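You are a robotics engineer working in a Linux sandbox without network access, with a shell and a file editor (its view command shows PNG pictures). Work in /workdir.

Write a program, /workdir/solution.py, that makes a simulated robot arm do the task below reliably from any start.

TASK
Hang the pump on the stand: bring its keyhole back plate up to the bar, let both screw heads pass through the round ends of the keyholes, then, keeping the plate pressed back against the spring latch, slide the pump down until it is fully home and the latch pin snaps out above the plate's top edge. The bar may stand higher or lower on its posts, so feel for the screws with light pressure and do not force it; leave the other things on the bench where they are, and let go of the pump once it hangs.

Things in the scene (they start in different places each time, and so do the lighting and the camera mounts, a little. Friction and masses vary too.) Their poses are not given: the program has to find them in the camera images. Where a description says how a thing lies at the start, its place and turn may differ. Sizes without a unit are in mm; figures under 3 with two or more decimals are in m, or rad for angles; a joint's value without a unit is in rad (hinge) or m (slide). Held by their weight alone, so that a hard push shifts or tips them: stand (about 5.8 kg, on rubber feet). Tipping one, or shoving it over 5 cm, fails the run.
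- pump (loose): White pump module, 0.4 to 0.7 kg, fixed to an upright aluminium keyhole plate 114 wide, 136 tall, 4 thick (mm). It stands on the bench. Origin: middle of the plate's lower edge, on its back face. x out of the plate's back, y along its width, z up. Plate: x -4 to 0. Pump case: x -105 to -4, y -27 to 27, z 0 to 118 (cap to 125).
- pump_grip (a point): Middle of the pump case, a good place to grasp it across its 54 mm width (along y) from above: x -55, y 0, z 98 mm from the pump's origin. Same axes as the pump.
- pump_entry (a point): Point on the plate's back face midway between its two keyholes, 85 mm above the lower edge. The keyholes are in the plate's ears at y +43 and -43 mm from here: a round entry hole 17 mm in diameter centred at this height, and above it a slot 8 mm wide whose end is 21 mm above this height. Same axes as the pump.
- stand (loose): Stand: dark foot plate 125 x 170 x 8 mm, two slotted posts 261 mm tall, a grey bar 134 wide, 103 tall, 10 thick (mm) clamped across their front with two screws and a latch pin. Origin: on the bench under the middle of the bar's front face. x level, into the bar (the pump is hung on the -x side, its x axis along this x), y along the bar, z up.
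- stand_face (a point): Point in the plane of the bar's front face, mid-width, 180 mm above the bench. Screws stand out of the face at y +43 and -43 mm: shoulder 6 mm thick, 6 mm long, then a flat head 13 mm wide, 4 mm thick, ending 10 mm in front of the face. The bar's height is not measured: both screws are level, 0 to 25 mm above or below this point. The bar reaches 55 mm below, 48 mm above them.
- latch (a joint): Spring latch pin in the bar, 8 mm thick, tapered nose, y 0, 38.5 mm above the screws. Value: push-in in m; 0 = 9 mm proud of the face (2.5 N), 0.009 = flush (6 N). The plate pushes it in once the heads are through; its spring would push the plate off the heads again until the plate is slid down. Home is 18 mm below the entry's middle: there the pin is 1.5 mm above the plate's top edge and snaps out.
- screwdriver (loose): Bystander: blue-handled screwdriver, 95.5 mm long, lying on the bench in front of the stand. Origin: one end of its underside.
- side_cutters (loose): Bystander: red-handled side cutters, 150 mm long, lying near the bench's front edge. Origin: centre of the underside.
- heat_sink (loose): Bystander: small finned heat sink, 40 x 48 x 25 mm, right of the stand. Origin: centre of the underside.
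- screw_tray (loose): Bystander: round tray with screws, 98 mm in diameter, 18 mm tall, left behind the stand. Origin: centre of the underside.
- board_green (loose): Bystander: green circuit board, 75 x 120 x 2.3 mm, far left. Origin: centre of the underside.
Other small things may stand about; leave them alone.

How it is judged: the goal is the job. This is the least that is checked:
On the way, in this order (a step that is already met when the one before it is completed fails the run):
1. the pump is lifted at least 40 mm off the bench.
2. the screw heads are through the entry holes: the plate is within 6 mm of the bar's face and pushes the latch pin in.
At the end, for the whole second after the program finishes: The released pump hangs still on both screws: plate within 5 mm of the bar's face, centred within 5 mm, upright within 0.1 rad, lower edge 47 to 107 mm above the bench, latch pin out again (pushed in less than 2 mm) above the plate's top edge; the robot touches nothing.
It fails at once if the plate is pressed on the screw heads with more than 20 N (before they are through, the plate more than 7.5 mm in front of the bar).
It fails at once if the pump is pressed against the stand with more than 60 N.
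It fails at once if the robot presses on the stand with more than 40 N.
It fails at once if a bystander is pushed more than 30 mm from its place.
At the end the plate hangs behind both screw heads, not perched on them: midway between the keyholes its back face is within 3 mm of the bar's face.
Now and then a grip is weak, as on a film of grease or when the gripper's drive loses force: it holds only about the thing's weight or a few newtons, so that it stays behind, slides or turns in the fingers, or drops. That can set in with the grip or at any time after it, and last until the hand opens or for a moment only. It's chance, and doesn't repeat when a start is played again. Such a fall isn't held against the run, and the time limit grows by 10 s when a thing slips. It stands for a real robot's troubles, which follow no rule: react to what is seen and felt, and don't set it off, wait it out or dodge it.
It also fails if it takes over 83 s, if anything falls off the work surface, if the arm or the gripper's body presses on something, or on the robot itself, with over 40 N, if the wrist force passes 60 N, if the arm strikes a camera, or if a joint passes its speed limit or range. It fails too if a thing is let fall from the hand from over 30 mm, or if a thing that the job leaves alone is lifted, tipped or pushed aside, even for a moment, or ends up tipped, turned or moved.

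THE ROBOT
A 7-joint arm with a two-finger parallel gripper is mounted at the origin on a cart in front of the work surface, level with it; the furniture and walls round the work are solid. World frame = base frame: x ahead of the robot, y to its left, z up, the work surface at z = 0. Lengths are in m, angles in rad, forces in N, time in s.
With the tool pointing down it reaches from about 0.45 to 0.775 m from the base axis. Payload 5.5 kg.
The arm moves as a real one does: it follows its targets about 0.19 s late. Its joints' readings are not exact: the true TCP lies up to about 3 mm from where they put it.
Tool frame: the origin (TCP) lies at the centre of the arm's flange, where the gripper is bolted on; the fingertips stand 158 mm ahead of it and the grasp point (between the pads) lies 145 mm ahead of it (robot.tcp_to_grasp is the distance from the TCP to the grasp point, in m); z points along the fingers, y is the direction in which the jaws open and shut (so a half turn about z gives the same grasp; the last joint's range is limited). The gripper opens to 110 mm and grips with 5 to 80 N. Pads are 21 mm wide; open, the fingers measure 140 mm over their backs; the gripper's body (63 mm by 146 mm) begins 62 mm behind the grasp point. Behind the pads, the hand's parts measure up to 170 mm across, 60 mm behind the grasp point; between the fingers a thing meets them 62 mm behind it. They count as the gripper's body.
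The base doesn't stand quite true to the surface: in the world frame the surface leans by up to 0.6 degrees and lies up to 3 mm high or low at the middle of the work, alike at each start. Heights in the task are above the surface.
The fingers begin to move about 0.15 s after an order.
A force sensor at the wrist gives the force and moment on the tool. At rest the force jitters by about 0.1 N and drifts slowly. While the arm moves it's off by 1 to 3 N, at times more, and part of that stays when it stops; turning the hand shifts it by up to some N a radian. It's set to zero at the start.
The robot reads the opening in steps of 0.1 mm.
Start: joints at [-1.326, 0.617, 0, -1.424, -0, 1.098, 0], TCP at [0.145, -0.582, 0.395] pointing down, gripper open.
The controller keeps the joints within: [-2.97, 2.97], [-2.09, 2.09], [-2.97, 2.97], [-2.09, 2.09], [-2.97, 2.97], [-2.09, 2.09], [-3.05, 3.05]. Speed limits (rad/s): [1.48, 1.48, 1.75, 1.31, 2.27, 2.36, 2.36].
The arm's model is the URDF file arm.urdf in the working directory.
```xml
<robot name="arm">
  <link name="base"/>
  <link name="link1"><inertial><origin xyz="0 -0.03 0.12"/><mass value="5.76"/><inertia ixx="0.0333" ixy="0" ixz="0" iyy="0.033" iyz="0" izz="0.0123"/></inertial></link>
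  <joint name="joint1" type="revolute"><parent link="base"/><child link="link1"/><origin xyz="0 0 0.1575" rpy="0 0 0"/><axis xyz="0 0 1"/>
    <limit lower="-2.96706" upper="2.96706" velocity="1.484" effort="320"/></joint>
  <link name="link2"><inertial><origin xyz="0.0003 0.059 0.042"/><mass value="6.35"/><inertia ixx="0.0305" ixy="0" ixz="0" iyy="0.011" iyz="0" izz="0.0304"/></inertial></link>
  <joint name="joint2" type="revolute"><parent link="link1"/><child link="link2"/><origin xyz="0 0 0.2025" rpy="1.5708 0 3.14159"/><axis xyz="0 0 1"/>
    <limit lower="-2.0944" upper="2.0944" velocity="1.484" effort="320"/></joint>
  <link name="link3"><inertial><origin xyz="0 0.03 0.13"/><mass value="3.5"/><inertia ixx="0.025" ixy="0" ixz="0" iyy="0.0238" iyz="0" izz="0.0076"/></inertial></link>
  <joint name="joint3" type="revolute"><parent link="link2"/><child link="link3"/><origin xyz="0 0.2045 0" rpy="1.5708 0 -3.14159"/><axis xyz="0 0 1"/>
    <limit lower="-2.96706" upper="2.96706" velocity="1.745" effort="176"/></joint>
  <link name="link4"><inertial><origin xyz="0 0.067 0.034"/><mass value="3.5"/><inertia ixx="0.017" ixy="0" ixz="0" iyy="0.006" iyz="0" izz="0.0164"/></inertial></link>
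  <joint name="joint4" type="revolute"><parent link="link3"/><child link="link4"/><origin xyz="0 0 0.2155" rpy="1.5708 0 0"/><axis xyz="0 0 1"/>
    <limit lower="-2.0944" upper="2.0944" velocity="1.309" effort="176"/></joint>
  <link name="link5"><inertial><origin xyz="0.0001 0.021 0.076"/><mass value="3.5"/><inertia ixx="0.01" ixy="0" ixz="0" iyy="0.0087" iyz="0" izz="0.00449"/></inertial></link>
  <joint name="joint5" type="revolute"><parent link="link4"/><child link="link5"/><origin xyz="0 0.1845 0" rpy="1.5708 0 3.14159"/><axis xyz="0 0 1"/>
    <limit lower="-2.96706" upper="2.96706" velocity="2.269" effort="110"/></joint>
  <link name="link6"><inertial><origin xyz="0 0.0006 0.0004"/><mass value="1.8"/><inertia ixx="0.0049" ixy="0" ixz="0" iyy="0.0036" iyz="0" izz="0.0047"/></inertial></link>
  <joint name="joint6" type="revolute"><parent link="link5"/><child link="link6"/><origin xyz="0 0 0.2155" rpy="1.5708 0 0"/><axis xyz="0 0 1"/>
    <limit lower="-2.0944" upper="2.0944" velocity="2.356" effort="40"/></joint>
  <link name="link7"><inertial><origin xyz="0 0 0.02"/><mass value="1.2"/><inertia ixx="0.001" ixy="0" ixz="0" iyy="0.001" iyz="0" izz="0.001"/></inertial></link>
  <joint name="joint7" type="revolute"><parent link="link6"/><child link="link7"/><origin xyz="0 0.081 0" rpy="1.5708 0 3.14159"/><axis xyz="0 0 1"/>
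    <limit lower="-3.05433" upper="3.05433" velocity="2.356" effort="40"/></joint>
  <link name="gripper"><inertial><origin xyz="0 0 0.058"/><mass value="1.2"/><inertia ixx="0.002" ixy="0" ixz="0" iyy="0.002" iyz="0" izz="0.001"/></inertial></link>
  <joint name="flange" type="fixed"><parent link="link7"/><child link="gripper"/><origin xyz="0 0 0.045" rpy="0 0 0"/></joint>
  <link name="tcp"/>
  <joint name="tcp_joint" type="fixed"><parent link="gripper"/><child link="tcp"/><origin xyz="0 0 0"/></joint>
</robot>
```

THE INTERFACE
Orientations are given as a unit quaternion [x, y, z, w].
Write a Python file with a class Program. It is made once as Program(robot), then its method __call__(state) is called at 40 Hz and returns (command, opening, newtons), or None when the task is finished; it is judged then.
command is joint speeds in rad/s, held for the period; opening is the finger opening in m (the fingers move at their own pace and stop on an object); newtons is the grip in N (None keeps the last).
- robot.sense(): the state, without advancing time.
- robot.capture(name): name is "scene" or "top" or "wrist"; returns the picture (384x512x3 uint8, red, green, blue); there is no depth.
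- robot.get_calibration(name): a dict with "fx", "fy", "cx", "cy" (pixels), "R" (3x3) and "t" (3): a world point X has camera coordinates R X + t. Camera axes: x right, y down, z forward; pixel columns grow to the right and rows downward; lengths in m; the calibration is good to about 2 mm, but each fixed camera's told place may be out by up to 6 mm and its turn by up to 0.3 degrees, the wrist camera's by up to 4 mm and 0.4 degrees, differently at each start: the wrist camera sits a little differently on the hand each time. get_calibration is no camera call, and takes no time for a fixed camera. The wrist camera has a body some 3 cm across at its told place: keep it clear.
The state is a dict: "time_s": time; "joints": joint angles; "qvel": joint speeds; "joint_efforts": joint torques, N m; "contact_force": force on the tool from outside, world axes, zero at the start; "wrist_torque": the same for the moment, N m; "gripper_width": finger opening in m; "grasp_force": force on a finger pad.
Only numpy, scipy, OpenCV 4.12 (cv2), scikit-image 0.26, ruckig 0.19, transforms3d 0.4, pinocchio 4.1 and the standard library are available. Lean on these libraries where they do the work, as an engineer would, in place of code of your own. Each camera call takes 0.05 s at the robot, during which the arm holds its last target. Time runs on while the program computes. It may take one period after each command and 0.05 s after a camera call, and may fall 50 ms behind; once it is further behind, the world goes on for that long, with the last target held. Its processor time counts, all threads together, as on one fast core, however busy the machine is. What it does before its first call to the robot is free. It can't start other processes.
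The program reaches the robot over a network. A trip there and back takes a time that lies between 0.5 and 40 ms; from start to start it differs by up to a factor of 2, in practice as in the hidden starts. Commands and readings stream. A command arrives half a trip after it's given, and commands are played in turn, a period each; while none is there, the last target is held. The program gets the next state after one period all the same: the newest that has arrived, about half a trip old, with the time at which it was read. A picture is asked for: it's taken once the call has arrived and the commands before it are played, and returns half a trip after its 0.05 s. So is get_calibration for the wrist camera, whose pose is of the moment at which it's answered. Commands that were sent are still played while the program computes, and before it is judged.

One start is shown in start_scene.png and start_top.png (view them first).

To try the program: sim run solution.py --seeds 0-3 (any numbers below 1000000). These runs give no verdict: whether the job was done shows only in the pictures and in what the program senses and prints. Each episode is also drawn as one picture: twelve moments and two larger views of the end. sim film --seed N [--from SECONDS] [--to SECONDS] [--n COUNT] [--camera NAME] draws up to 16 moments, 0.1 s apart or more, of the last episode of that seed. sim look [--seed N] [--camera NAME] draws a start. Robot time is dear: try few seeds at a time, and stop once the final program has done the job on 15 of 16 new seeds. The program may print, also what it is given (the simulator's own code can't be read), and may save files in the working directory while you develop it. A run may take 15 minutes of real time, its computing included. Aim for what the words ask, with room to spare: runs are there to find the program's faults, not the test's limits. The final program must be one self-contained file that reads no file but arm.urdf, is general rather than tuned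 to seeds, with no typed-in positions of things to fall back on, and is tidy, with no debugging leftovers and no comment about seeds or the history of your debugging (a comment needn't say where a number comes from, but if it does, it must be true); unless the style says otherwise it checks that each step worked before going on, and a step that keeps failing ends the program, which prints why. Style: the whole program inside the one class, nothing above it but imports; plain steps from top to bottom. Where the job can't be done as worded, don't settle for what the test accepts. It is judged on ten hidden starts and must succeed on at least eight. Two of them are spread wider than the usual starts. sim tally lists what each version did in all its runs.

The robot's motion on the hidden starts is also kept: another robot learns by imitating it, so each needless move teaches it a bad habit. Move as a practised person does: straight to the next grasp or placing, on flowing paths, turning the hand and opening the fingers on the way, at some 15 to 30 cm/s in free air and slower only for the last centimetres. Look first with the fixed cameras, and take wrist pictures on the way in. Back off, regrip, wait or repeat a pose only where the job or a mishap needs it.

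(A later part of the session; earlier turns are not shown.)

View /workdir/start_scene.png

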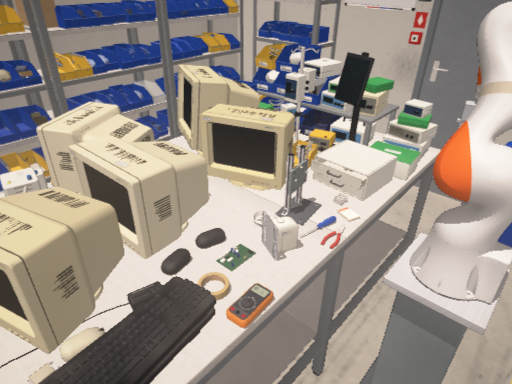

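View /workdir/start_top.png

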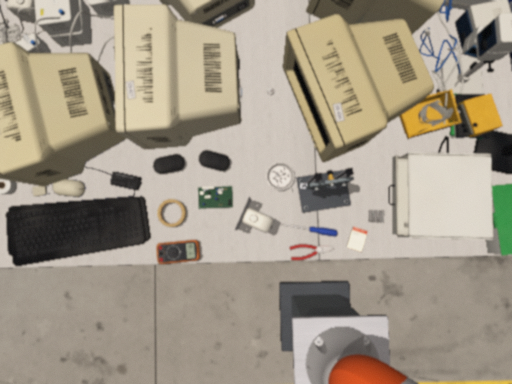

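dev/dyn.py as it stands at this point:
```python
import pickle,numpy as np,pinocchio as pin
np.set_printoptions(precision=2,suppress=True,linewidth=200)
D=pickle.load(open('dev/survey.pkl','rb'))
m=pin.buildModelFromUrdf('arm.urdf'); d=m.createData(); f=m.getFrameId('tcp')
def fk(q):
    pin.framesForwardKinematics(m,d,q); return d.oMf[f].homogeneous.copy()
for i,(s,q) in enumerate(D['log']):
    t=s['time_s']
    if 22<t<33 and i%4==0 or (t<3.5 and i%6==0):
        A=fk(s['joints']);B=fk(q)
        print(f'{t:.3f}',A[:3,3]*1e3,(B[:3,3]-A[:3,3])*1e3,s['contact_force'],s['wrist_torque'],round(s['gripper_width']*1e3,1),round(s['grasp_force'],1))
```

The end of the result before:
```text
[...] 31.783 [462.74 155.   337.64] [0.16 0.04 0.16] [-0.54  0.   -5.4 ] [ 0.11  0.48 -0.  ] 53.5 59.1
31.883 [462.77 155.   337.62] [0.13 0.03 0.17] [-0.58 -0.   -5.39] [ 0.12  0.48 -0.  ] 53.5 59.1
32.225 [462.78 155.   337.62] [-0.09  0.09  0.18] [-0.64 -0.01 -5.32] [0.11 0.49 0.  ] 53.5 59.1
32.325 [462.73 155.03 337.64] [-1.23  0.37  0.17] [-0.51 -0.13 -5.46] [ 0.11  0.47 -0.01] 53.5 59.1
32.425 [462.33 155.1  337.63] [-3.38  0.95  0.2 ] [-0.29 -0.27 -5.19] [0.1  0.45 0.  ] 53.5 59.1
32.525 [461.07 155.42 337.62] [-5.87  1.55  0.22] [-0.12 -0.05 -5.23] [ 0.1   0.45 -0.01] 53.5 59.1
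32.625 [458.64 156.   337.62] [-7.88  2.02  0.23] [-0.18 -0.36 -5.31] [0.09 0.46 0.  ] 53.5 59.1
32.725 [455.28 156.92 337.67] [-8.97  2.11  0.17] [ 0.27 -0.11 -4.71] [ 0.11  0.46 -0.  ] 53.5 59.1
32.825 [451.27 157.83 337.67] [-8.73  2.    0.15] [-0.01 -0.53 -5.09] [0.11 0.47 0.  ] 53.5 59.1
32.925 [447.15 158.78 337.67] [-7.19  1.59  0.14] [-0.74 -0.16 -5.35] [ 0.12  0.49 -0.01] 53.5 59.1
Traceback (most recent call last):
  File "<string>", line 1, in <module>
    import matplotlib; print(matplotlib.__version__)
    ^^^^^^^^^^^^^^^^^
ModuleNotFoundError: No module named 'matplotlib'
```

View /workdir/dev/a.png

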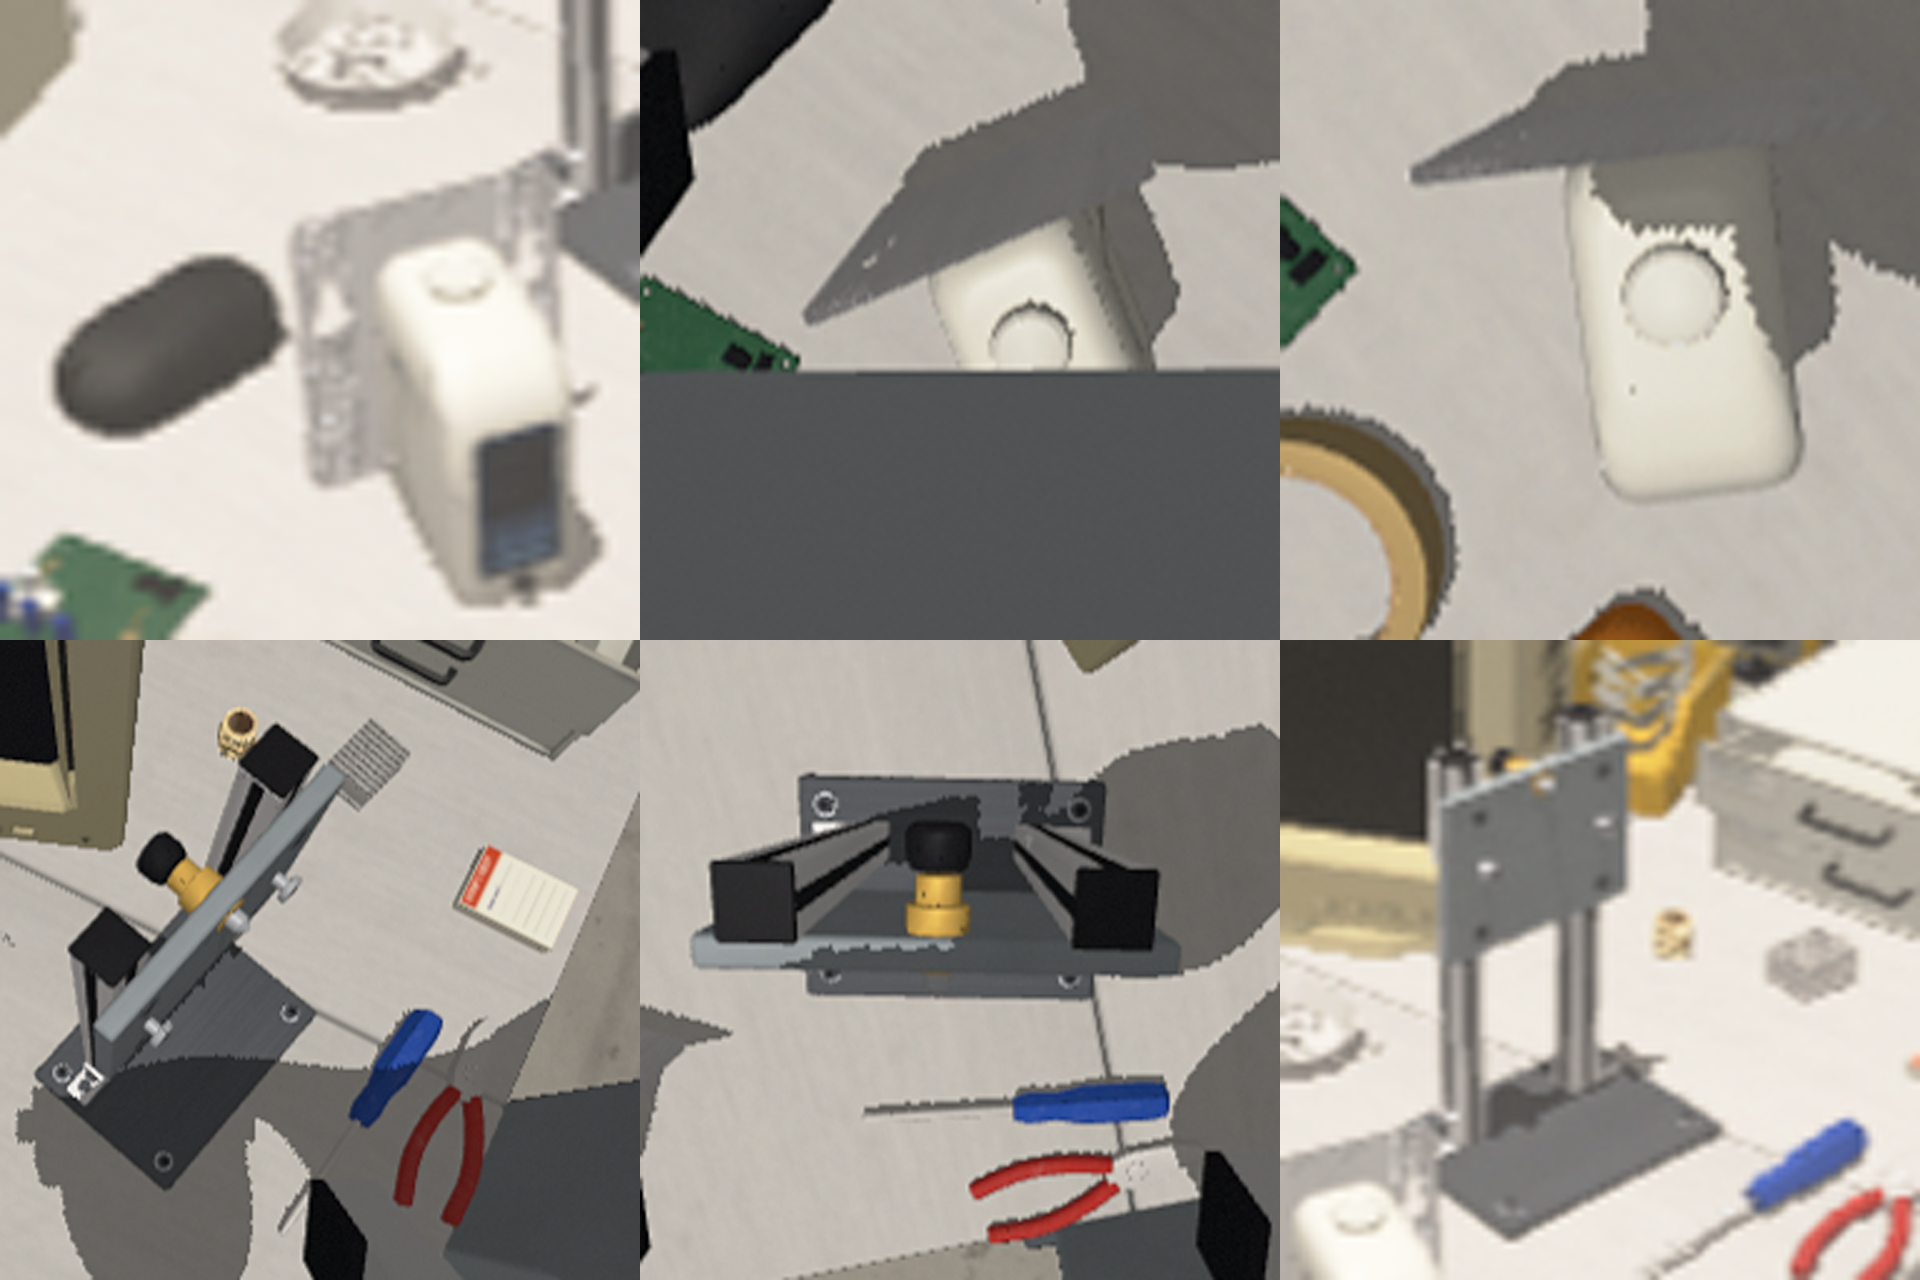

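```bash
cd /workdir; cat > dev/vis.py <<'E'
import itertools, cv2, numpy as np, pinocchio as pin
from scipy import ndimage
from scipy.spatial.transform import Rotation
cv2.setNumThreads(1)
class V:
    @staticmethod
    def pose(xyz=(0,0,0), yaw=0., pitch=0.):
        T=np.eye(4); T[:3,:3]=Rotation.from_euler('ZY',[yaw,pitch]).as_matrix(); T[:3,3]=xyz; return T
    @staticmethod
    def nudge(T,d):
        D=np.eye(4); D[:3,:3]=pin.exp3(np.array(d[3:],float)); D[:3,3]=d[:3]; return T@D
    @staticmethod
    def ring(centre,radius,axis,n=24):
        a=np.linspace(0,2*np.pi,n,endpoint=False)
        return np.array(centre)+radius*np.roll(np.c_[0*a,np.cos(a),np.sin(a)],axis,1)
    @staticmethod
    def corners(*spans): return np.array(list(itertools.product(*spans)),float)
    @staticmethod
    def model(boxes=(),solids=(),loops=(),screens=(),lines=()):
        lines=list(lines)
        for b in boxes:
            c=V.corners(*b); lines+=[(c[i],c[i|k]) for i in range(8) for k in (1,2,4) if not i&k]
        for l in loops: lines+=list(zip(l,np.roll(l,-1,0)))
        s=np.array(list(boxes)+list(screens),float).reshape(-1,3,2)
        return dict(lines=np.array(lines,float).reshape(-1,2,3)/1e3,solids=[np.array(x)/1e3 for x in solids],screens=(s+[.15,-.15])/1e3)
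    def view(s,im,cal,T,mask=None):
        lg=np.log(im.astype(np.float32)+30)
        mix=np.float32([[1/3,1/3,1/3],[1.5,0,-1.5],[-.75,1.5,-.75]])
        return dict(im=im,feat=cv2.transform(lg,mix),f=np.array([cal['fx'],cal['fy']]),c=np.array([cal['cx'],cal['cy']]),pose=T,mask=mask)
    def project(s,view,P): return P[...,:2]/np.maximum(P[...,2:],.01)*view['f']+view['c']
    def outline(s,model,view,T,step):
        C=np.linalg.inv(view['pose'])@T; R,t=C[:3,:3],C[:3,3]
        segs=[model['lines']]
        for v in model['solids']:
            h=v[cv2.convexHull(s.project(view,v@R.T+t).astype(np.float32),returnPoints=False)[:,0]]
            segs.append(np.stack([h,np.roll(h,-1,0)],1))
        segs=np.concatenate(segs); cam=segs@R.T+t; ok=cam[:,:,2].min(1)>.02; segs,cam=segs[ok],cam[ok]
        uv=s.project(view,cam); d=uv[:,1]-uv[:,0]; L=np.linalg.norm(d,axis=1)+1e-9; end=np.cumsum(L)
        at=np.arange(step/2,L.sum(),step); i=np.searchsorted(end,at); a=1-(end[i]-at)/L[i]
        px=uv[i,0]+a[:,None]*d[i]; b=a*cam[i,0,2]/(a*cam[i,0,2]+(1-a)*cam[i,1,2])
        X=segs[i,0]+b[:,None]*(segs[i,1]-segs[i,0]); tan=d[i]/L[i,None]
        ok=((px>2)&(px<[509,381])).all(1)
        if view['mask'] is not None: ok[ok]=view['mask'][px[ok,1].astype(int),px[ok,0].astype(int)]==0
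        X,px,tan=X[ok],px[ok],tan[ok]
        ray=(-R.T@t-X)[:,None,:,None]+1e-12
        hit=(model['screens'][None]-X[:,None,:,None])/ray
        near=np.minimum(hit[...,0],hit[...,1]).max(2); far=np.maximum(hit[...,0],hit[...,1]).min(2)
        ok=~((near<far)&(far>0)).any(1)
        X,px,tan=X[ok],px[ok],tan[ok]; nrm=tan[:,::-1]*[1,-1]
        P=X@R.T+t; g=nrm*view['f']/P[:,2:]; g=np.c_[g,-(g*P[:,:2]).sum(1)/P[:,2]]@R
        return X,px,nrm,np.c_[g,np.cross(X,g)]
    def edges(s,view,px,nrm,reach,faint=.012):
        off=np.arange(-reach-2,reach+3,dtype=np.float32); taps=np.float32([-2,-1,0,1,2])
        px=px.astype(np.float32); nrm=nrm.astype(np.float32)
        grid=px[None,:,None]+nrm[None,:,None]*off[:,None]+(nrm[:,::-1]*np.float32([1,-1]))[None,:,None]*taps[:,None,None,None]
        st=cv2.remap(view['feat'],grid.reshape(-1,len(off),2),None,cv2.INTER_LINEAR,borderMode=cv2.BORDER_REPLICATE).reshape(5,len(px),len(off),3)
        m=st.sum(0)/5; d=(m[:,2:]-m[:,:-2])/2; g2=np.einsum('ijk,ijk->ij',d,d)
        d=(st[3]+st[4]-st[0]-st[1])[:,2:-2]/6; t2=np.einsum('ijk,ijk->ij',d,d)
        g=np.sqrt(g2); a,b,c=g[:,:-2],g[:,1:-1],g[:,2:]
        w=((b>=a)&(b>c))*b**2/(b**2+faint**2+12*t2)
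        w=w*(.7+.3*b/(b+.08))
        return off[2:-2]+np.clip(.5*(a-c)/np.minimum(a-2*b+c,-1e-6),-.5,.5),w
    def fit(s,model,view,T,sigma,step=4,search=True,faint=.012):
        sigma=np.array(sigma,float); d=np.zeros(6); rng=np.random.default_rng(0)
        if search:
            X,px,nrm,J=s.outline(model,view,T,step*1.5)
            if len(X)<10: return T,0.
            reach=int(np.clip(2.5*np.percentile(np.linalg.norm(J*sigma,axis=1),80),4,45))
            _,w=s.edges(view,px,nrm,reach,faint)
            z=rng.normal(size=(1200,6)); rows=np.arange(len(X))*w.shape[1]
            for blur,spread in ((max(1.2,reach/12),.35),(max(1.2,reach/20),.18),(1.2,.08),(1,0)):
                f=np.minimum(ndimage.gaussian_filter1d(w,blur,axis=1)*blur*2.5,1); f=f-f.mean(1,keepdims=True); f[:,[0,-1]]=0
                at=np.clip((z*sigma)@J.T+reach+.5,0,2*reach).astype(int)
                sc=f.ravel()[at+rows].mean(1)-.003*(z**2).sum(1)
                z=z[np.argsort(-sc)[:20]]
                if spread: z=np.r_[z,np.repeat(z,20,0)+spread*rng.normal(size=(400,6))]
            d=z[0]*sigma
        for widths in ((2,1.5,1.5,1),(1,.7,.7,.7)):
            X,px,nrm,J=s.outline(model,view,s.nudge(T,d),step)
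            if len(X)<10: return T,0.
            at,w=s.edges(view,px,nrm,5,faint); d0=d.copy(); Js=J*sigma
            for width in widths:
                p=w*np.exp(-.5*((at-(J@(d-d0))[:,None])/width)**2); tot=p.sum(1)
                goal=(p*at).sum(1)/(tot+1e-9)+J@d0; k=tot/(tot+.3)/2
                d=sigma*np.linalg.solve((Js.T*k)@Js+np.eye(6),Js.T@(k*goal))
        return s.nudge(T,d),float(p.max(1).mean())
    def draw(s,view,items,k=3):
        im=cv2.resize(view['im'][:,:,::-1],None,fx=k,fy=k,interpolation=cv2.INTER_CUBIC)
        for m,T in items:
            for p in s.outline(m,view,T,3)[1]: cv2.circle(im,tuple(((p+.5)*k-.5).round().astype(int).tolist()),1,(0,0,255),-1)
        return im
E
cat > dev/ba.py <<'E'
import sys,pickle; sys.path.insert(0,'dev')
from vis import *
np.set_printoptions(precision=2,suppress=True,linewidth=200)
v=V(); m=pin.buildModelFromUrdf('arm.urdf'); dd=m.createData(); f=m.getFrameId('tcp')
def fk(q):
    pin.framesForwardKinematics(m,dd,np.array(q)); return dd.oMf[f].homogeneous.copy()
def cp(c):
    C=np.eye(4);C[:3,:3]=np.array(c['R']).T;C[:3,3]=-C[:3,:3]@c['t']; return C
D=pickle.load(open('dev/survey.pkl','rb')); HC=np.linalg.inv(fk(D['log'][0][0]['joints']))@cp(D['cal']['wrist'])
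print(HC[:3,3]*1e3)
mask=np.zeros((384,512),np.uint8); mask[312:]=1
cv2.fillPoly(mask,[np.array([[108,232],[145,232],[148,275],[103,320],[15,320]]),np.array([[328,232],[365,232],[435,320],[355,320],[328,275]])],1)
VW=[v.view(p['im'],D['cal'][p['name']],fk(p['b']['joints'])@HC if p['name']=='wrist' else cp(D['cal'][p['name']]),mask if p['name']=='wrist' else None) for p in D['pics']]
def tri(obs):
    A=[];b=[]
    for i,u in obs:
        w=VW[i]; r=w['pose'][:3,:3]@np.r_[(np.array(u)-w['c'])/w['f'],1]; r/=np.linalg.norm(r); M=np.eye(3)-np.outer(r,r); A.append(M); b.append(M@w['pose'][:3,3])
    return np.linalg.lstsq(np.vstack(A),np.hstack(b),rcond=None)[0]
def onz(i,u,z):
    w=VW[i]; r=w['pose'][:3,:3]@np.r_[(np.array(u)-w['c'])/w['f'],1]; o=w['pose'][:3,3]; return o+r*(z-o[2])/r[2]
c3=lambda x,y:((x+.5)/3-.5,(y+.5)/3-.5); c4=lambda x,y:(140+(x-640+.5)/2.909-.5,60+(y-640+.5)/2.909-.5)
if __name__=='__main__':
    a=tri([(3,c3(608,622)),(17,c3(428,263))]); b=tri([(3,c3(854,629)),(17,c3(974,279))]); print(a*1e3,b*1e3,np.linalg.norm(a-b))
    yaw=np.arctan2(*(a-b)[:2]*[-1,1]); S=v.pose([*(a+b)[:2]/2,0],yaw)@v.pose([.008,0,0]); print(S[:3,3]*1e3,np.degrees(yaw)); Si=np.linalg.inv(S)
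    L=lambda p:(Si@np.r_[p,1])[:3]*1e3
    for o in [[(3,c3(590,790)),(4,c4(807,993)),(12,c3(1057,376))],[(3,c3(885,794)),(4,c4(1091,998)),(12,c3(1486,277))],[(4,c4(799,774)),(12,c3(997,46))],[(3,c3(537,459)),(4,c4(711,861))],[(3,c3(604,526)),(4,c4(797,941))],[(3,c3(921,465)),(4,c4(1158,871))],[(3,c3(852,530)),(4,c4(1074,947))]]: print(L(tri(o)))
    print('cap',tri([(11,c3(759,637)),(12,c3(728,657))])*1e3, 'corner',tri([(11,c3(943,440)),(12,c3(499,492))])*1e3)
E
python dev/ba.py
```

```text
[-75.56 -11.82  20.9 ]
[584.27 172.27 191.3 ] [558.93  88.84 207.3 ] 0.08864822095463938
[579.25 128.23   0.  ] -16.899713119186252
[-74.43  81.56   6.56]
[-66.05 -86.71   5.09]
[49.64 86.85  4.25]
[ 26.62  54.9  259.23]
[  8.01  33.58 258.97]
[ 31.72 -55.13 260.67]
[ 11.35 -36.53 259.83]
cap [511.54 376.71 122.79] corner [574.24 405.24 134.77]
```

```bash
cd /workdir; cat > dev/mod.py <<'E'
from vis import *
def pump(r=12,rf=40,rb=14,cx=-41,cr=14,pr=4,w=27,x0=-105,top=118,fz=0):
    arc=np.linspace(0,np.pi/2,7); qu=np.c_[np.cos(arc),np.sin(arc)]
    side=np.r_[[[x0+r,r],[-4-r,r]],[x0+rf,top-rf-fz]+qu*[r-rf,rf+fz-r],[-4-rb,top-rb]+qu*(rb-r)]
    ball=np.concatenate([V.ring([0,r*np.sin(a)+np.sign(a)*(w-r),0],r*np.cos(a),1,16) for a in np.radians([-89,-65,-40,-15,15,40,65,89])])
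    case=(np.insert(side,1,0,1)[:,None]+ball).reshape(-1,3)
    rim=np.concatenate([[sy*(57-pr),68+sz*(68-pr)]+(qu[::2]*pr*[sy,sz])[::sy*sz] for sy,sz in((1,1),(-1,1),(-1,-1),(1,-1))])
    plate=np.r_[np.insert(rim,0,0,1),np.insert(rim,0,-4,1)]
    return V.model(solids=[case,plate],loops=[V.ring([cx,0,123],cr,2)],lines=[([-4,-28,136],[-4,28,136])][:0],screens=[[(-3.5,-.5),(-53,53),(2,134)],[(-98,-8),(-23,23),(5,92)],[(-75,-8),(-21,21),(5,112)]])
def bar(hw=67,top=48,bot=-55,ring=8.5,hy=43,cz=32,cy=45,cr=5.5,cz2=-40):
    heads=[np.r_[V.ring([-10,y,0],6.5,0),V.ring([-6,y,0],6.5,0)] for y in (-hy,hy)]
    necks=[np.r_[V.ring([-6,y,0],3,0),V.ring([0,y,0],3,0)] for y in (-hy,hy)]
    pin_=np.r_[V.ring([0,0,38.5],4,0),V.ring([-5,0,38.5],4,0),V.ring([-9,0,38.5],1.2,0)]
    return V.model(boxes=[[(0,10),(-hw,hw),(bot,top)]],solids=heads+necks+[pin_],loops=[V.ring([-.3,0,38.5],ring,0)]+[V.ring([-.1,y,z],cr,0) for y in(-cy,cy) for z in (cz,cz2)],screens=[[(-10,-6),(y-5,y+5),(-5,5)] for y in(-hy,hy)])
def stand(x0=-70,x1=55,fz=8,py=45,top=261):
    return V.model(boxes=[[(x0,x1),(-85,85),(fz-8,fz)],[(10,30),(py-10,py+10),(fz,top)],[(10,30),(-py-10,-py+10),(fz,top)]],screens=[[(0,10),(-67,67),(125,228)]])
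E
cat > dev/t1.py <<'E'
from ba import *; import mod,time
B,P,S=mod.bar(),mod.pump(),mod.stand()
s0=v.pose([.58,.128,0],np.radians(-14)); b0=s0@v.pose([0,0,.2]); p0=v.pose([.5115,.3767,0],np.radians(-29))@v.pose([.041,0,0])
def pr(n,T,sc): print(n,T[:3,3]*1e3,Rotation.from_matrix(T[:3,:3]).as_euler('ZYX',degrees=True),round(sc,2))
out={}
for i in [0,1,3,4,7,16,17]:
    t=time.process_time(); T,sc=v.fit(B,VW[i],b0,[.006,.006,.008,.01,.01,.04]); pr(f'bar{i} {time.process_time()-t:.3f}',T,sc); out[i]=[(B,T)]
for i in [0,1,2,3,4,7,12]:
    T,sc=v.fit(S,VW[i],s0,[.006,.006,.003,.01,.01,.04]); pr(f'st{i}',T,sc); out.setdefault(i,[]).append((S,T))
for i in [0,1,9,10,11,12,13,14]:
    t=time.process_time();T,sc=v.fit(P,VW[i],p0,[.006,.006,.003,.01,.01,.04]); pr(f'p{i} {time.process_time()-t:.3f}',T,sc); out.setdefault(i,[]).append((P,T))
H=np.linalg.inv(VW[14]['pose'])@T
for i in [14,15,16,17,20]:
    T,sc=v.fit(P,VW[i],VW[i]['pose']@H,[.003,.003,.003,.01,.01,.03]); pr(f'h{i}',np.linalg.inv(VW[i]['pose']@H)@T,sc); out.setdefault(i,[]).append((P,T))
for i in out: cv2.imwrite(f'dev/o{i}.png',v.draw(VW[i],out[i]))
E
python dev/t1.py
```

View /workdir/dev/o17.png

View /workdir/dev/o11.png

```text
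[-75.56 -11.82  20.9 ]
bar0 0.008 [593.36 127.03 202.54] [-13.89   0.1    0.01] 0.36
bar1 0.007 [575.72 127.16 193.04] [-14.28  -0.02  -0.06] 0.33
bar3 0.059 [579.06 127.51 193.88] [-14.16  -0.21   0.1 ] 0.52
bar4 0.035 [577.53 127.14 195.78] [-14.1   -0.1    0.01] 0.36
bar7 0.037 [578.31 127.25 194.32] [-14.03  -0.58   0.01] 0.47
bar16 0.036 [578.87 125.8  197.18] [-14.29  -0.26   0.28] 0.49
bar17 0.194 [578.82 125.87 195.38] [-14.28  -0.28   0.34] 0.54
st0 [583.36 129.02  -0.59] [-14.03  -0.15   0.04] 0.57
st1 [570.48 130.21  -3.08] [-13.47  -0.09   0.08] 0.39
st2 [579.68 129.69  -0.76] [-14.14   0.13   0.26] 0.62
st3 [579.26 129.66  -1.1 ] [-14.01  -0.1    0.63] 0.54
st4 [578.91 128.4   -0.28] [-14.2   -0.04   0.45] 0.56
st7 [580.37 129.9   -1.67] [-14.08  -0.43   0.56] 0.61
st12 [577.4  126.53  -4.38] [-14.46   0.8    0.79] 0.52
p0 0.018 [553.   365.06   0.08] [-30.5   -0.14  -0.05] 0.33
p1 0.032 [540.29 356.82  -1.83] [-30.67  -0.09   0.02] 0.43
p9 0.034 [541.26 365.92  -3.47] [-28.69   0.04   0.27] 0.47
p10 0.047 [545.58 357.91  -2.25] [-29.93  -0.02   0.02] 0.46
p11 0.034 [546.97 355.85  -0.67] [-30.14   0.25  -0.12] 0.48
p12 0.034 [545.53 357.29  -4.55] [-30.01  -0.21   0.09] 0.5
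p13 0.063 [545.   356.01  -4.23] [-30.06  -0.37  -0.27] 0.55
p14 0.050 [545.19 356.28  -3.93] [-29.87  -0.39  -0.33] 0.55
h14 [ 0.02 -0.41 -0.06] [-0.   -0.01 -0.23] 0.56
h15 [-0.34 -0.33 -0.22] [ 0.02  0.19 -0.2 ] 0.56
h16 [ 0.24 -0.47 -0.13] [-0.03 -0.07 -0.26] 0.53
h17 [-0.21 -0.38 -0.31] [-0.03  0.11 -0.22] 0.59
h20 [-0.27 -0.44 -0.16] [-0.01  0.16 -0.24] 0.57
```

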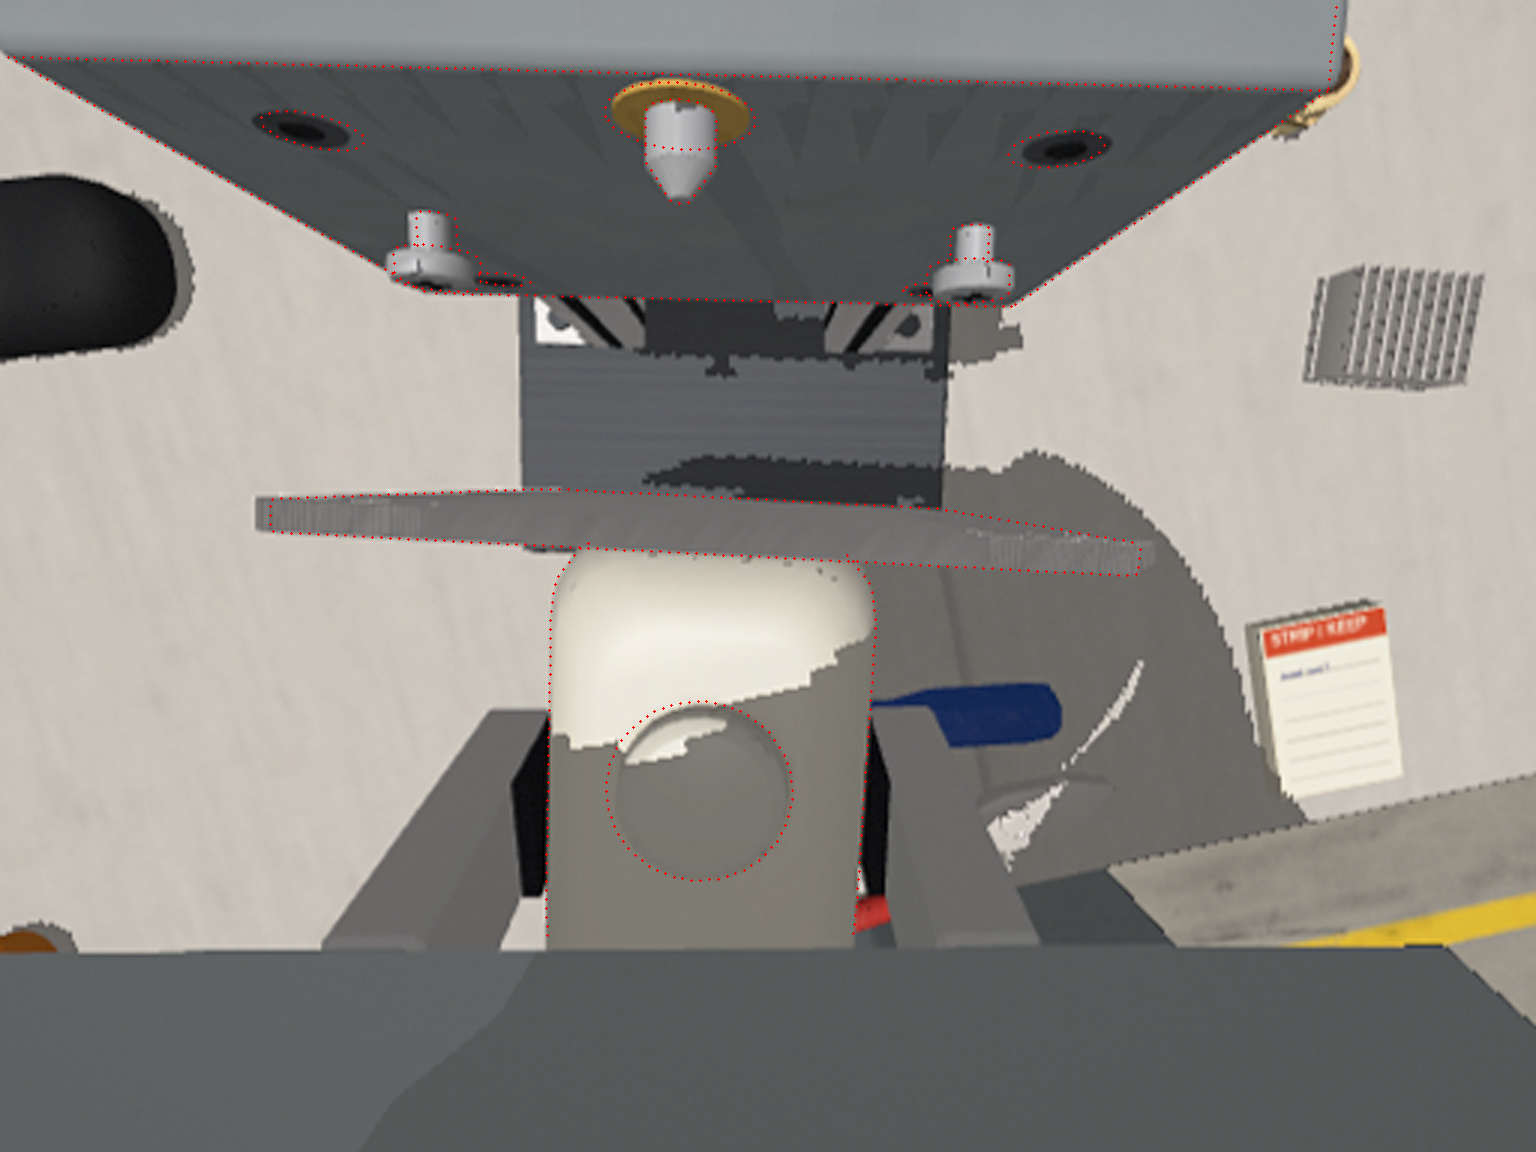

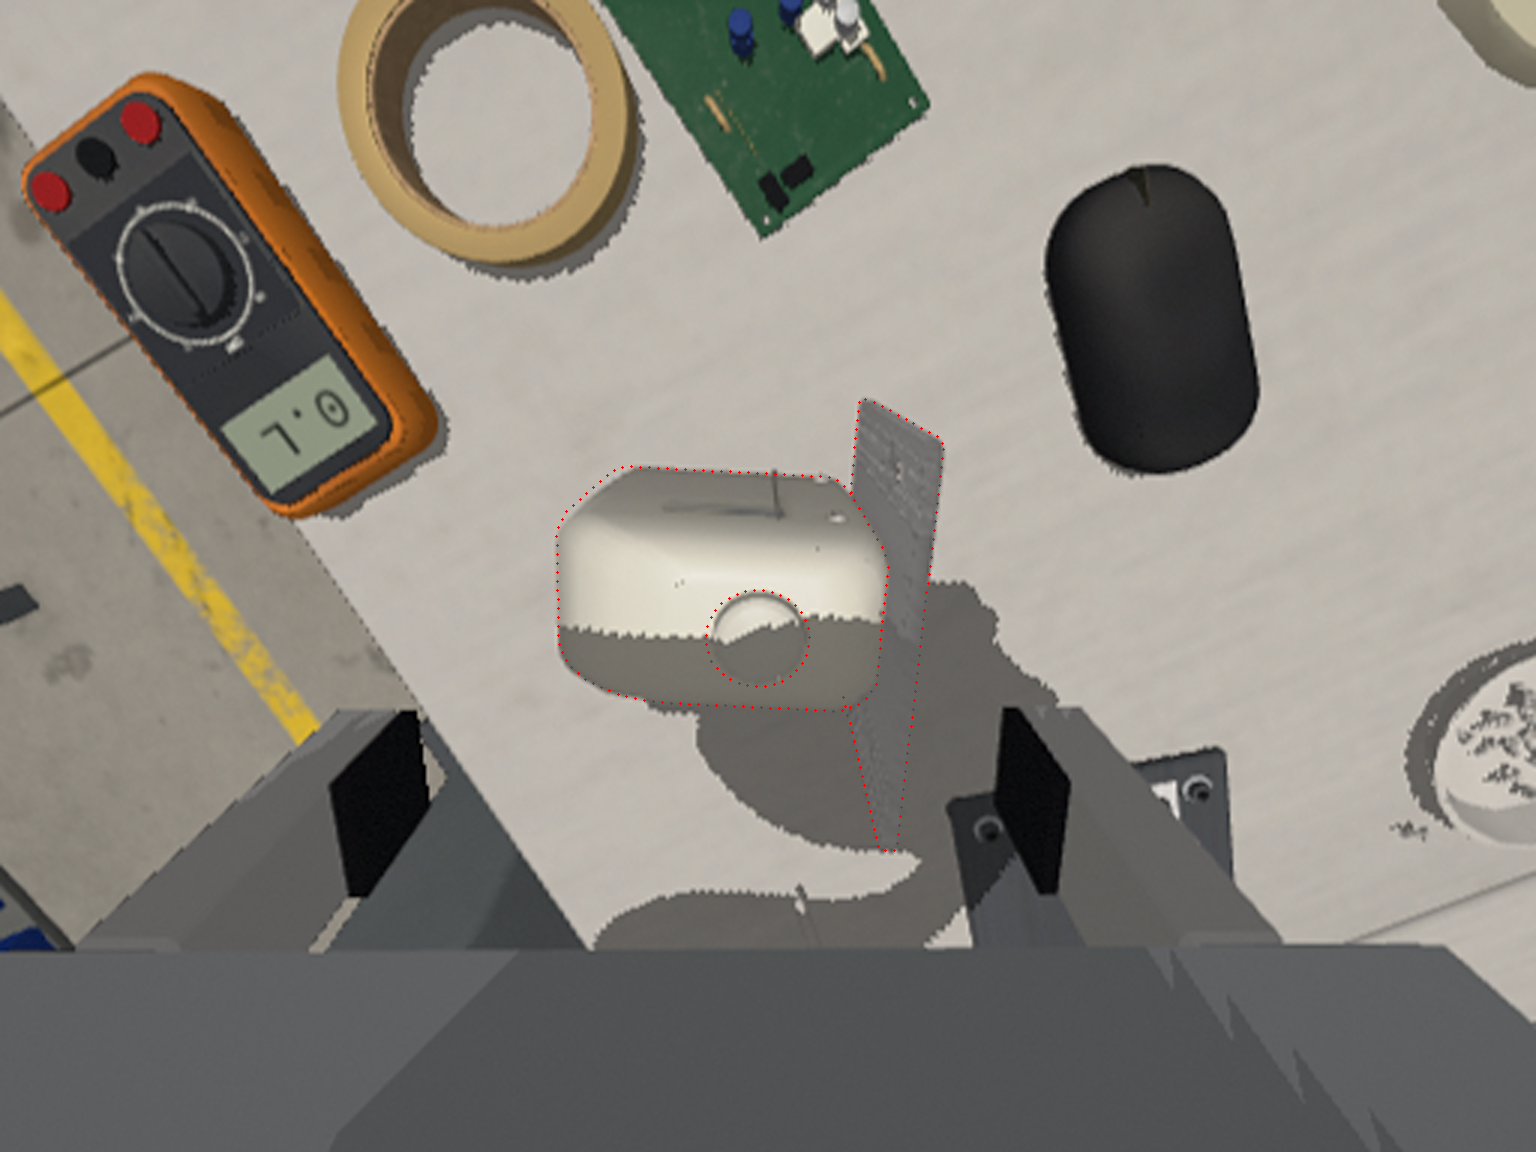

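```bash
cd /workdir; cat > dev/t2.py <<'E'
from ba import *; import mod,time
from scipy.spatial import cKDTree
from scipy.optimize import least_squares
ts=np.array([s['time_s'] for s,_ in D['log']]); qs=np.array([s['joints'] for s,_ in D['log']])
from scipy.interpolate import CubicSpline
u,ix=np.unique(ts,return_index=True); Q=CubicSpline(u,qs[ix])
s0=v.pose([.579,.128,-.001],np.radians(-14.1)); p0=v.pose([.5455,.357,-.003],np.radians(-30))
pp=dict(r=12,rf=40,rb=14,cx=-41,cr=13,pr=0.,w=27,x0=-105); bp=dict(hw=67,top=48,bot=-55,ring=8.3,cz=32,cy=45,cr=5,cz2=-40); sp=dict(x0=-70,x1=55,fz=8,py=45,top=261)
x={**{'p_'+k:a for k,a in pp.items()},**{'b_'+k:a for k,a in bp.items()},**{'s_'+k:a for k,a in sp.items()},'h':196.,'k1':0.,'f':0.,'dt':-25.}
for n in 'SPCH': x.update({f'{n}{i}':0. for i in range(6)})
K=list(x); x0=np.array([x[k] for k in K],float)
use={2:'s',3:'sb',4:'sb',5:'sb',6:'sb',7:'sb',8:'sb',9:'sp',10:'sp',11:'p',12:'sp',13:'p',15:'h',16:'bh',17:'bh',20:'h'}
def setup(xv):
    x=dict(zip(K,xv)); g=lambda p:{k[2:]:a for k,a in x.items() if k.startswith(p)}; d=lambda n:np.array([x[f'{n}{i}'] for i in range(6)])/1e3
    P,B,S=mod.pump(**g('p_')),mod.bar(**g('b_')),mod.stand(**g('s_')); out=[]
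    hc=v.nudge(HC,d('C')); sT=v.nudge(s0,d('S')); pT=v.nudge(p0,d('P')); H=np.linalg.inv(fk(D['pics'][14]['b']['joints']))@v.nudge(pT,d('H'))
    for i,w in use.items():
        F=fk(Q(D['pics'][i]['b']['time_s']+x['dt']/1e3)); vw=dict(VW[i],pose=F@hc); vw['f']=vw['f']*(1+x['f']/1e3)
        for c in w: out.append((i,vw,*{'s':(S,sT),'b':(B,sT@v.pose([0,0,x['h']/1e3])),'p':(P,pT),'h':(P,F@H)}[c]))
    return out,x['k1']/1e3
def dist(vw,px,k): r=(px-vw['c'])/vw['f']; return vw['c']+(px-vw['c'])*(1+k*(r**2).sum(1,keepdims=True))
xv=x0.copy(); sig=np.array([{'C':4,'H':.5}.get(k[0],30) for k in K])
for it,wd in enumerate([4,3,2,1.5,1.2]):
    E=[]; o,k=setup(xv)
    for i,vw,M,T in o:
        X,px,n,J=v.outline(M,vw,T,4); px=dist(vw,px,k); at,w=v.edges(vw,px,n,8); p=w*np.exp(-.5*(at/wd)**2); j=p.argmax(1); r=np.arange(len(j)); ok=p[r,j]>.3
        E.append((px+n*at[r,j,None])[ok])
    def res(xv):
        o,k=setup(xv); R=[]
        for e,(i,vw,M,T) in zip(E,o):
            X,px,n,J=v.outline(M,vw,T,1); px=dist(vw,px,k); j=cKDTree(px).query(e)[1]; R.append(((e-px[j])*n[j]).sum(1))
        return np.r_[np.concatenate(R),(xv-x0)/sig]
    for _ in range(2):
        r=res(xv); Jm=np.array([np.clip((res(xv+.2*e)-res(xv-.2*e))/.4,-5,5) for e in np.eye(len(K))]).T
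        for _ in range(5):
            rr=r+Jm@dx if _ else r; w=1/(1+(rr/(wd/3))**2); dx=-np.linalg.solve((Jm.T*w)@Jm+1e-3*np.eye(len(K)),Jm.T@(w*r))
        xv=xv+dx
    print(np.median(abs(r)),{k:round(float(a),2) for k,a in zip(K,xv)})
o,k=setup(xv)
for i in use: cv2.imwrite(f'dev/o{i}.png',v.draw([a for a in o if a[0]==i][0][1],[a[2:] for a in o if a[0]==i]))
E
OMP_NUM_THREADS=1 python dev/t2.py
```

```text
[-75.56 -11.82  20.9 ]
0.3777758045227375 {'p_r': 11.77, 'p_rf': 36.23, 'p_rb': 14.55, 'p_cx': -40.16, 'p_cr': 13.15, 'p_pr': 3.3, 'p_w': 26.28, 'p_x0': -104.32, 'b_hw': 65.98, 'b_top': 48.34, 'b_bot': -51.63, 'b_ring': 9.13, 'b_cz': 33.28, 'b_cy': 44.97, 'b_cr': 4.56, 'b_cz2': -39.25, 's_x0': -70.11, 's_x1': 54.41, 's_fz': 6.74, 's_py': 44.98, 's_top': 259.94, 'h': 196.03, 'k1': -5.62, 'f': 1.78, 'dt': -40.08, 'S0': 1.5, 'S1': 1.55, 'S2': 1.86, 'S3': 6.46, 'S4': -2.36, 'S5': -0.86, 'P0': 1.43, 'P1': 1.65, 'P2': 1.84, 'P3': 6.35, 'P4': -3.66, 'P5': 2.3, 'C0': -1.97, 'C1': -1.48, 'C2': -0.5, 'C3': 0.17, 'C4': 2.72, 'C5': -3.02, 'H0': -0.12, 'H1': 0.28, 'H2': 0.18, 'H3': -0.01, 'H4': 0.83, 'H5': 2.09}
0.27416187421120064 {'p_r': 11.77, 'p_rf': 33.66, 'p_rb': 14.21, 'p_cx': -40.03, 'p_cr': 13.1, 'p_pr': 3.83, 'p_w': 26.2, 'p_x0': -104.06, 'b_hw': 65.74, 'b_top': 47.77, 'b_bot': -52.05, 'b_ring': 8.96, 'b_cz': 32.58, 'b_cy': 45.07, 'b_cr': 4.68, 'b_cz2': -39.65, 's_x0': -69.87, 's_x1': 54.6, 's_fz': 7.21, 's_py': 45.22, 's_top': 259.87, 'h': 197.54, 'k1': -6.32, 'f': 1.58, 'dt': -42.7, 'S0': 1.55, 'S1': 1.43, 'S2': 1.31, 'S3': 6.73, 'S4': -2.63, 'S5': 1.18, 'P0': 1.47, 'P1': 2.0, 'P2': 2.32, 'P3': 8.8, 'P4': -3.32, 'P5': 3.41, 'C0': -2.23, 'C1': -1.51, 'C2': -0.69, 'C3': 0.23, 'C4': 3.8, 'C5': -4.07, 'H0': -0.18, 'H1': 0.27, 'H2': 0.23, 'H3': -0.1, 'H4': 1.17, 'H5': 1.88}
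0.23746558992025804 {'p_r': 11.52, 'p_rf': 33.48, 'p_rb': 14.4, 'p_cx': -40.08, 'p_cr': 13.14, 'p_pr': 3.66, 'p_w': 26.21, 'p_x0': -104.1, 'b_hw': 65.67, 'b_top': 47.28, 'b_bot': -52.79, 'b_ring': 8.31, 'b_cz': 32.04, 'b_cy': 45.22, 'b_cr': 4.82, 'b_cz2': -40.32, 's_x0': -70.04, 's_x1': 54.35, 's_fz': 6.69, 's_py': 45.22, 's_top': 259.35, 'h': 197.73, 'k1': -5.66, 'f': 1.84, 'dt': -43.3, 'S0': 1.75, 'S1': 1.19, 'S2': 1.26, 'S3': 6.68, 'S4': -3.03, 'S5': 1.91, 'P0': 1.61, 'P1': 2.08, 'P2': 1.64, 'P3': 9.43, 'P4': -3.44, 'P5': 3.4, 'C0': -2.32, 'C1': -1.75, 'C2': -0.32, 'C3': -0.08, 'C4': 4.41, 'C5': -4.2, 'H0': -0.26, 'H1': 0.32, 'H2': 0.33, 'H3': -0.03, 'H4': 2.01, 'H5': 2.22}
0.1967302486401388 {'p_r': 11.69, 'p_rf': 33.25, 'p_rb': 14.5, 'p_cx': -40.1, 'p_cr': 13.16, 'p_pr': 3.66, 'p_w': 26.27, 'p_x0': -104.14, 'b_hw': 65.62, 'b_top': 47.07, 'b_bot': -53.02, 'b_ring': 8.07, 'b_cz': 31.82, 'b_cy': 45.16, 'b_cr': 4.84, 'b_cz2': -40.66, 's_x0': -70.1, 's_x1': 54.23, 's_fz': 6.62, 's_py': 45.15, 's_top': 259.49, 'h': 197.78, 'k1': -4.51, 'f': 1.84, 'dt': -44.74, 'S0': 1.84, 'S1': 1.17, 'S2': 1.26, 'S3': 6.82, 'S4': -3.14, 'S5': 2.78, 'P0': 1.73, 'P1': 2.09, 'P2': 1.38, 'P3': 9.25, 'P4': -3.73, 'P5': 3.28, 'C0': -2.44, 'C1': -1.89, 'C2': -0.18, 'C3': -0.27, 'C4': 5.08, 'C5': -4.15, 'H0': -0.32, 'H1': 0.35, 'H2': 0.37, 'H3': -0.04, 'H4': 2.51, 'H5': 2.43}
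0.18160324954287183 {'p_r': 12.03, 'p_rf': 33.07, 'p_rb': 14.12, 'p_cx': -40.09, 'p_cr': 13.18, 'p_pr': 3.66, 'p_w': 26.34, 'p_x0': -104.14, 'b_hw': 65.6, 'b_top': 47.08, 'b_bot': -53.21, 'b_ring': 8.01, 'b_cz': 31.79, 'b_cy': 45.19, 'b_cr': 4.85, 'b_cz2': -40.81, 's_x0': -70.23, 's_x1': 54.1, 's_fz': 6.74, 's_py': 45.02, 's_top': 259.59, 'h': 197.77, 'k1': -4.4, 'f': 1.88, 'dt': -45.62, 'S0': 1.89, 'S1': 1.12, 'S2': 1.25, 'S3': 6.73, 'S4': -3.39, 'S5': 3.2, 'P0': 1.73, 'P1': 1.88, 'P2': 1.36, 'P3': 7.06, 'P4': -3.64, 'P5': 3.3, 'C0': -2.51, 'C1': -1.94, 'C2': -0.14, 'C3': -0.58, 'C4': 5.5, 'C5': -4.15, 'H0': -0.35, 'H1': 0.35, 'H2': 0.34, 'H3': -0.06, 'H4': 2.77, 'H5': 2.52}
```

```bash
cd /workdir; sed -i 's|lg=np.log(im.astype(np.float32)+30)|lg=im.astype(np.float32)/140|' dev/vis.py; sed -i 's/rf=40,rb=14,cx=-41,cr=13,pr=0.,/rf=33,rb=14,cx=-40,cr=13,pr=1.5,/; s/'"'h':196.,'k1':0.,'f':0.,'dt':-25."'/'"'h':197.,'k1':0.,'f':0.,'dt':-45."'/' dev/t2.py; OMP_NUM_THREADS=1 python dev/t2.py | tail -1
```

View /workdir/dev/o17.png

```text
0.17128780216713435 {'p_r': 11.78, 'p_rf': 32.69, 'p_rb': 14.11, 'p_cx': -40.08, 'p_cr': 13.18, 'p_pr': 3.69, 'p_w': 26.26, 'p_x0': -104.0, 'b_hw': 65.66, 'b_top': 47.24, 'b_bot': -53.04, 'b_ring': 8.05, 'b_cz': 31.77, 'b_cy': 45.15, 'b_cr': 4.88, 'b_cz2': -40.64, 's_x0': -70.03, 's_x1': 54.61, 's_fz': 8.14, 's_py': 45.13, 's_top': 261.24, 'h': 199.4, 'k1': -3.88, 'f': 2.02, 'dt': -46.52, 'S0': 1.73, 'S1': 1.02, 'S2': -0.24, 'S3': 6.28, 'S4': -2.27, 'S5': 3.01, 'P0': 1.83, 'P1': 2.08, 'P2': 1.51, 'P3': 9.47, 'P4': -3.83, 'P5': 3.43, 'C0': -2.43, 'C1': -1.99, 'C2': -0.3, 'C3': -0.38, 'C4': 5.45, 'C5': -4.47, 'H0': -0.33, 'H1': 0.33, 'H2': 0.32, 'H3': -0.07, 'H4': 2.57, 'H5': 2.64}
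```

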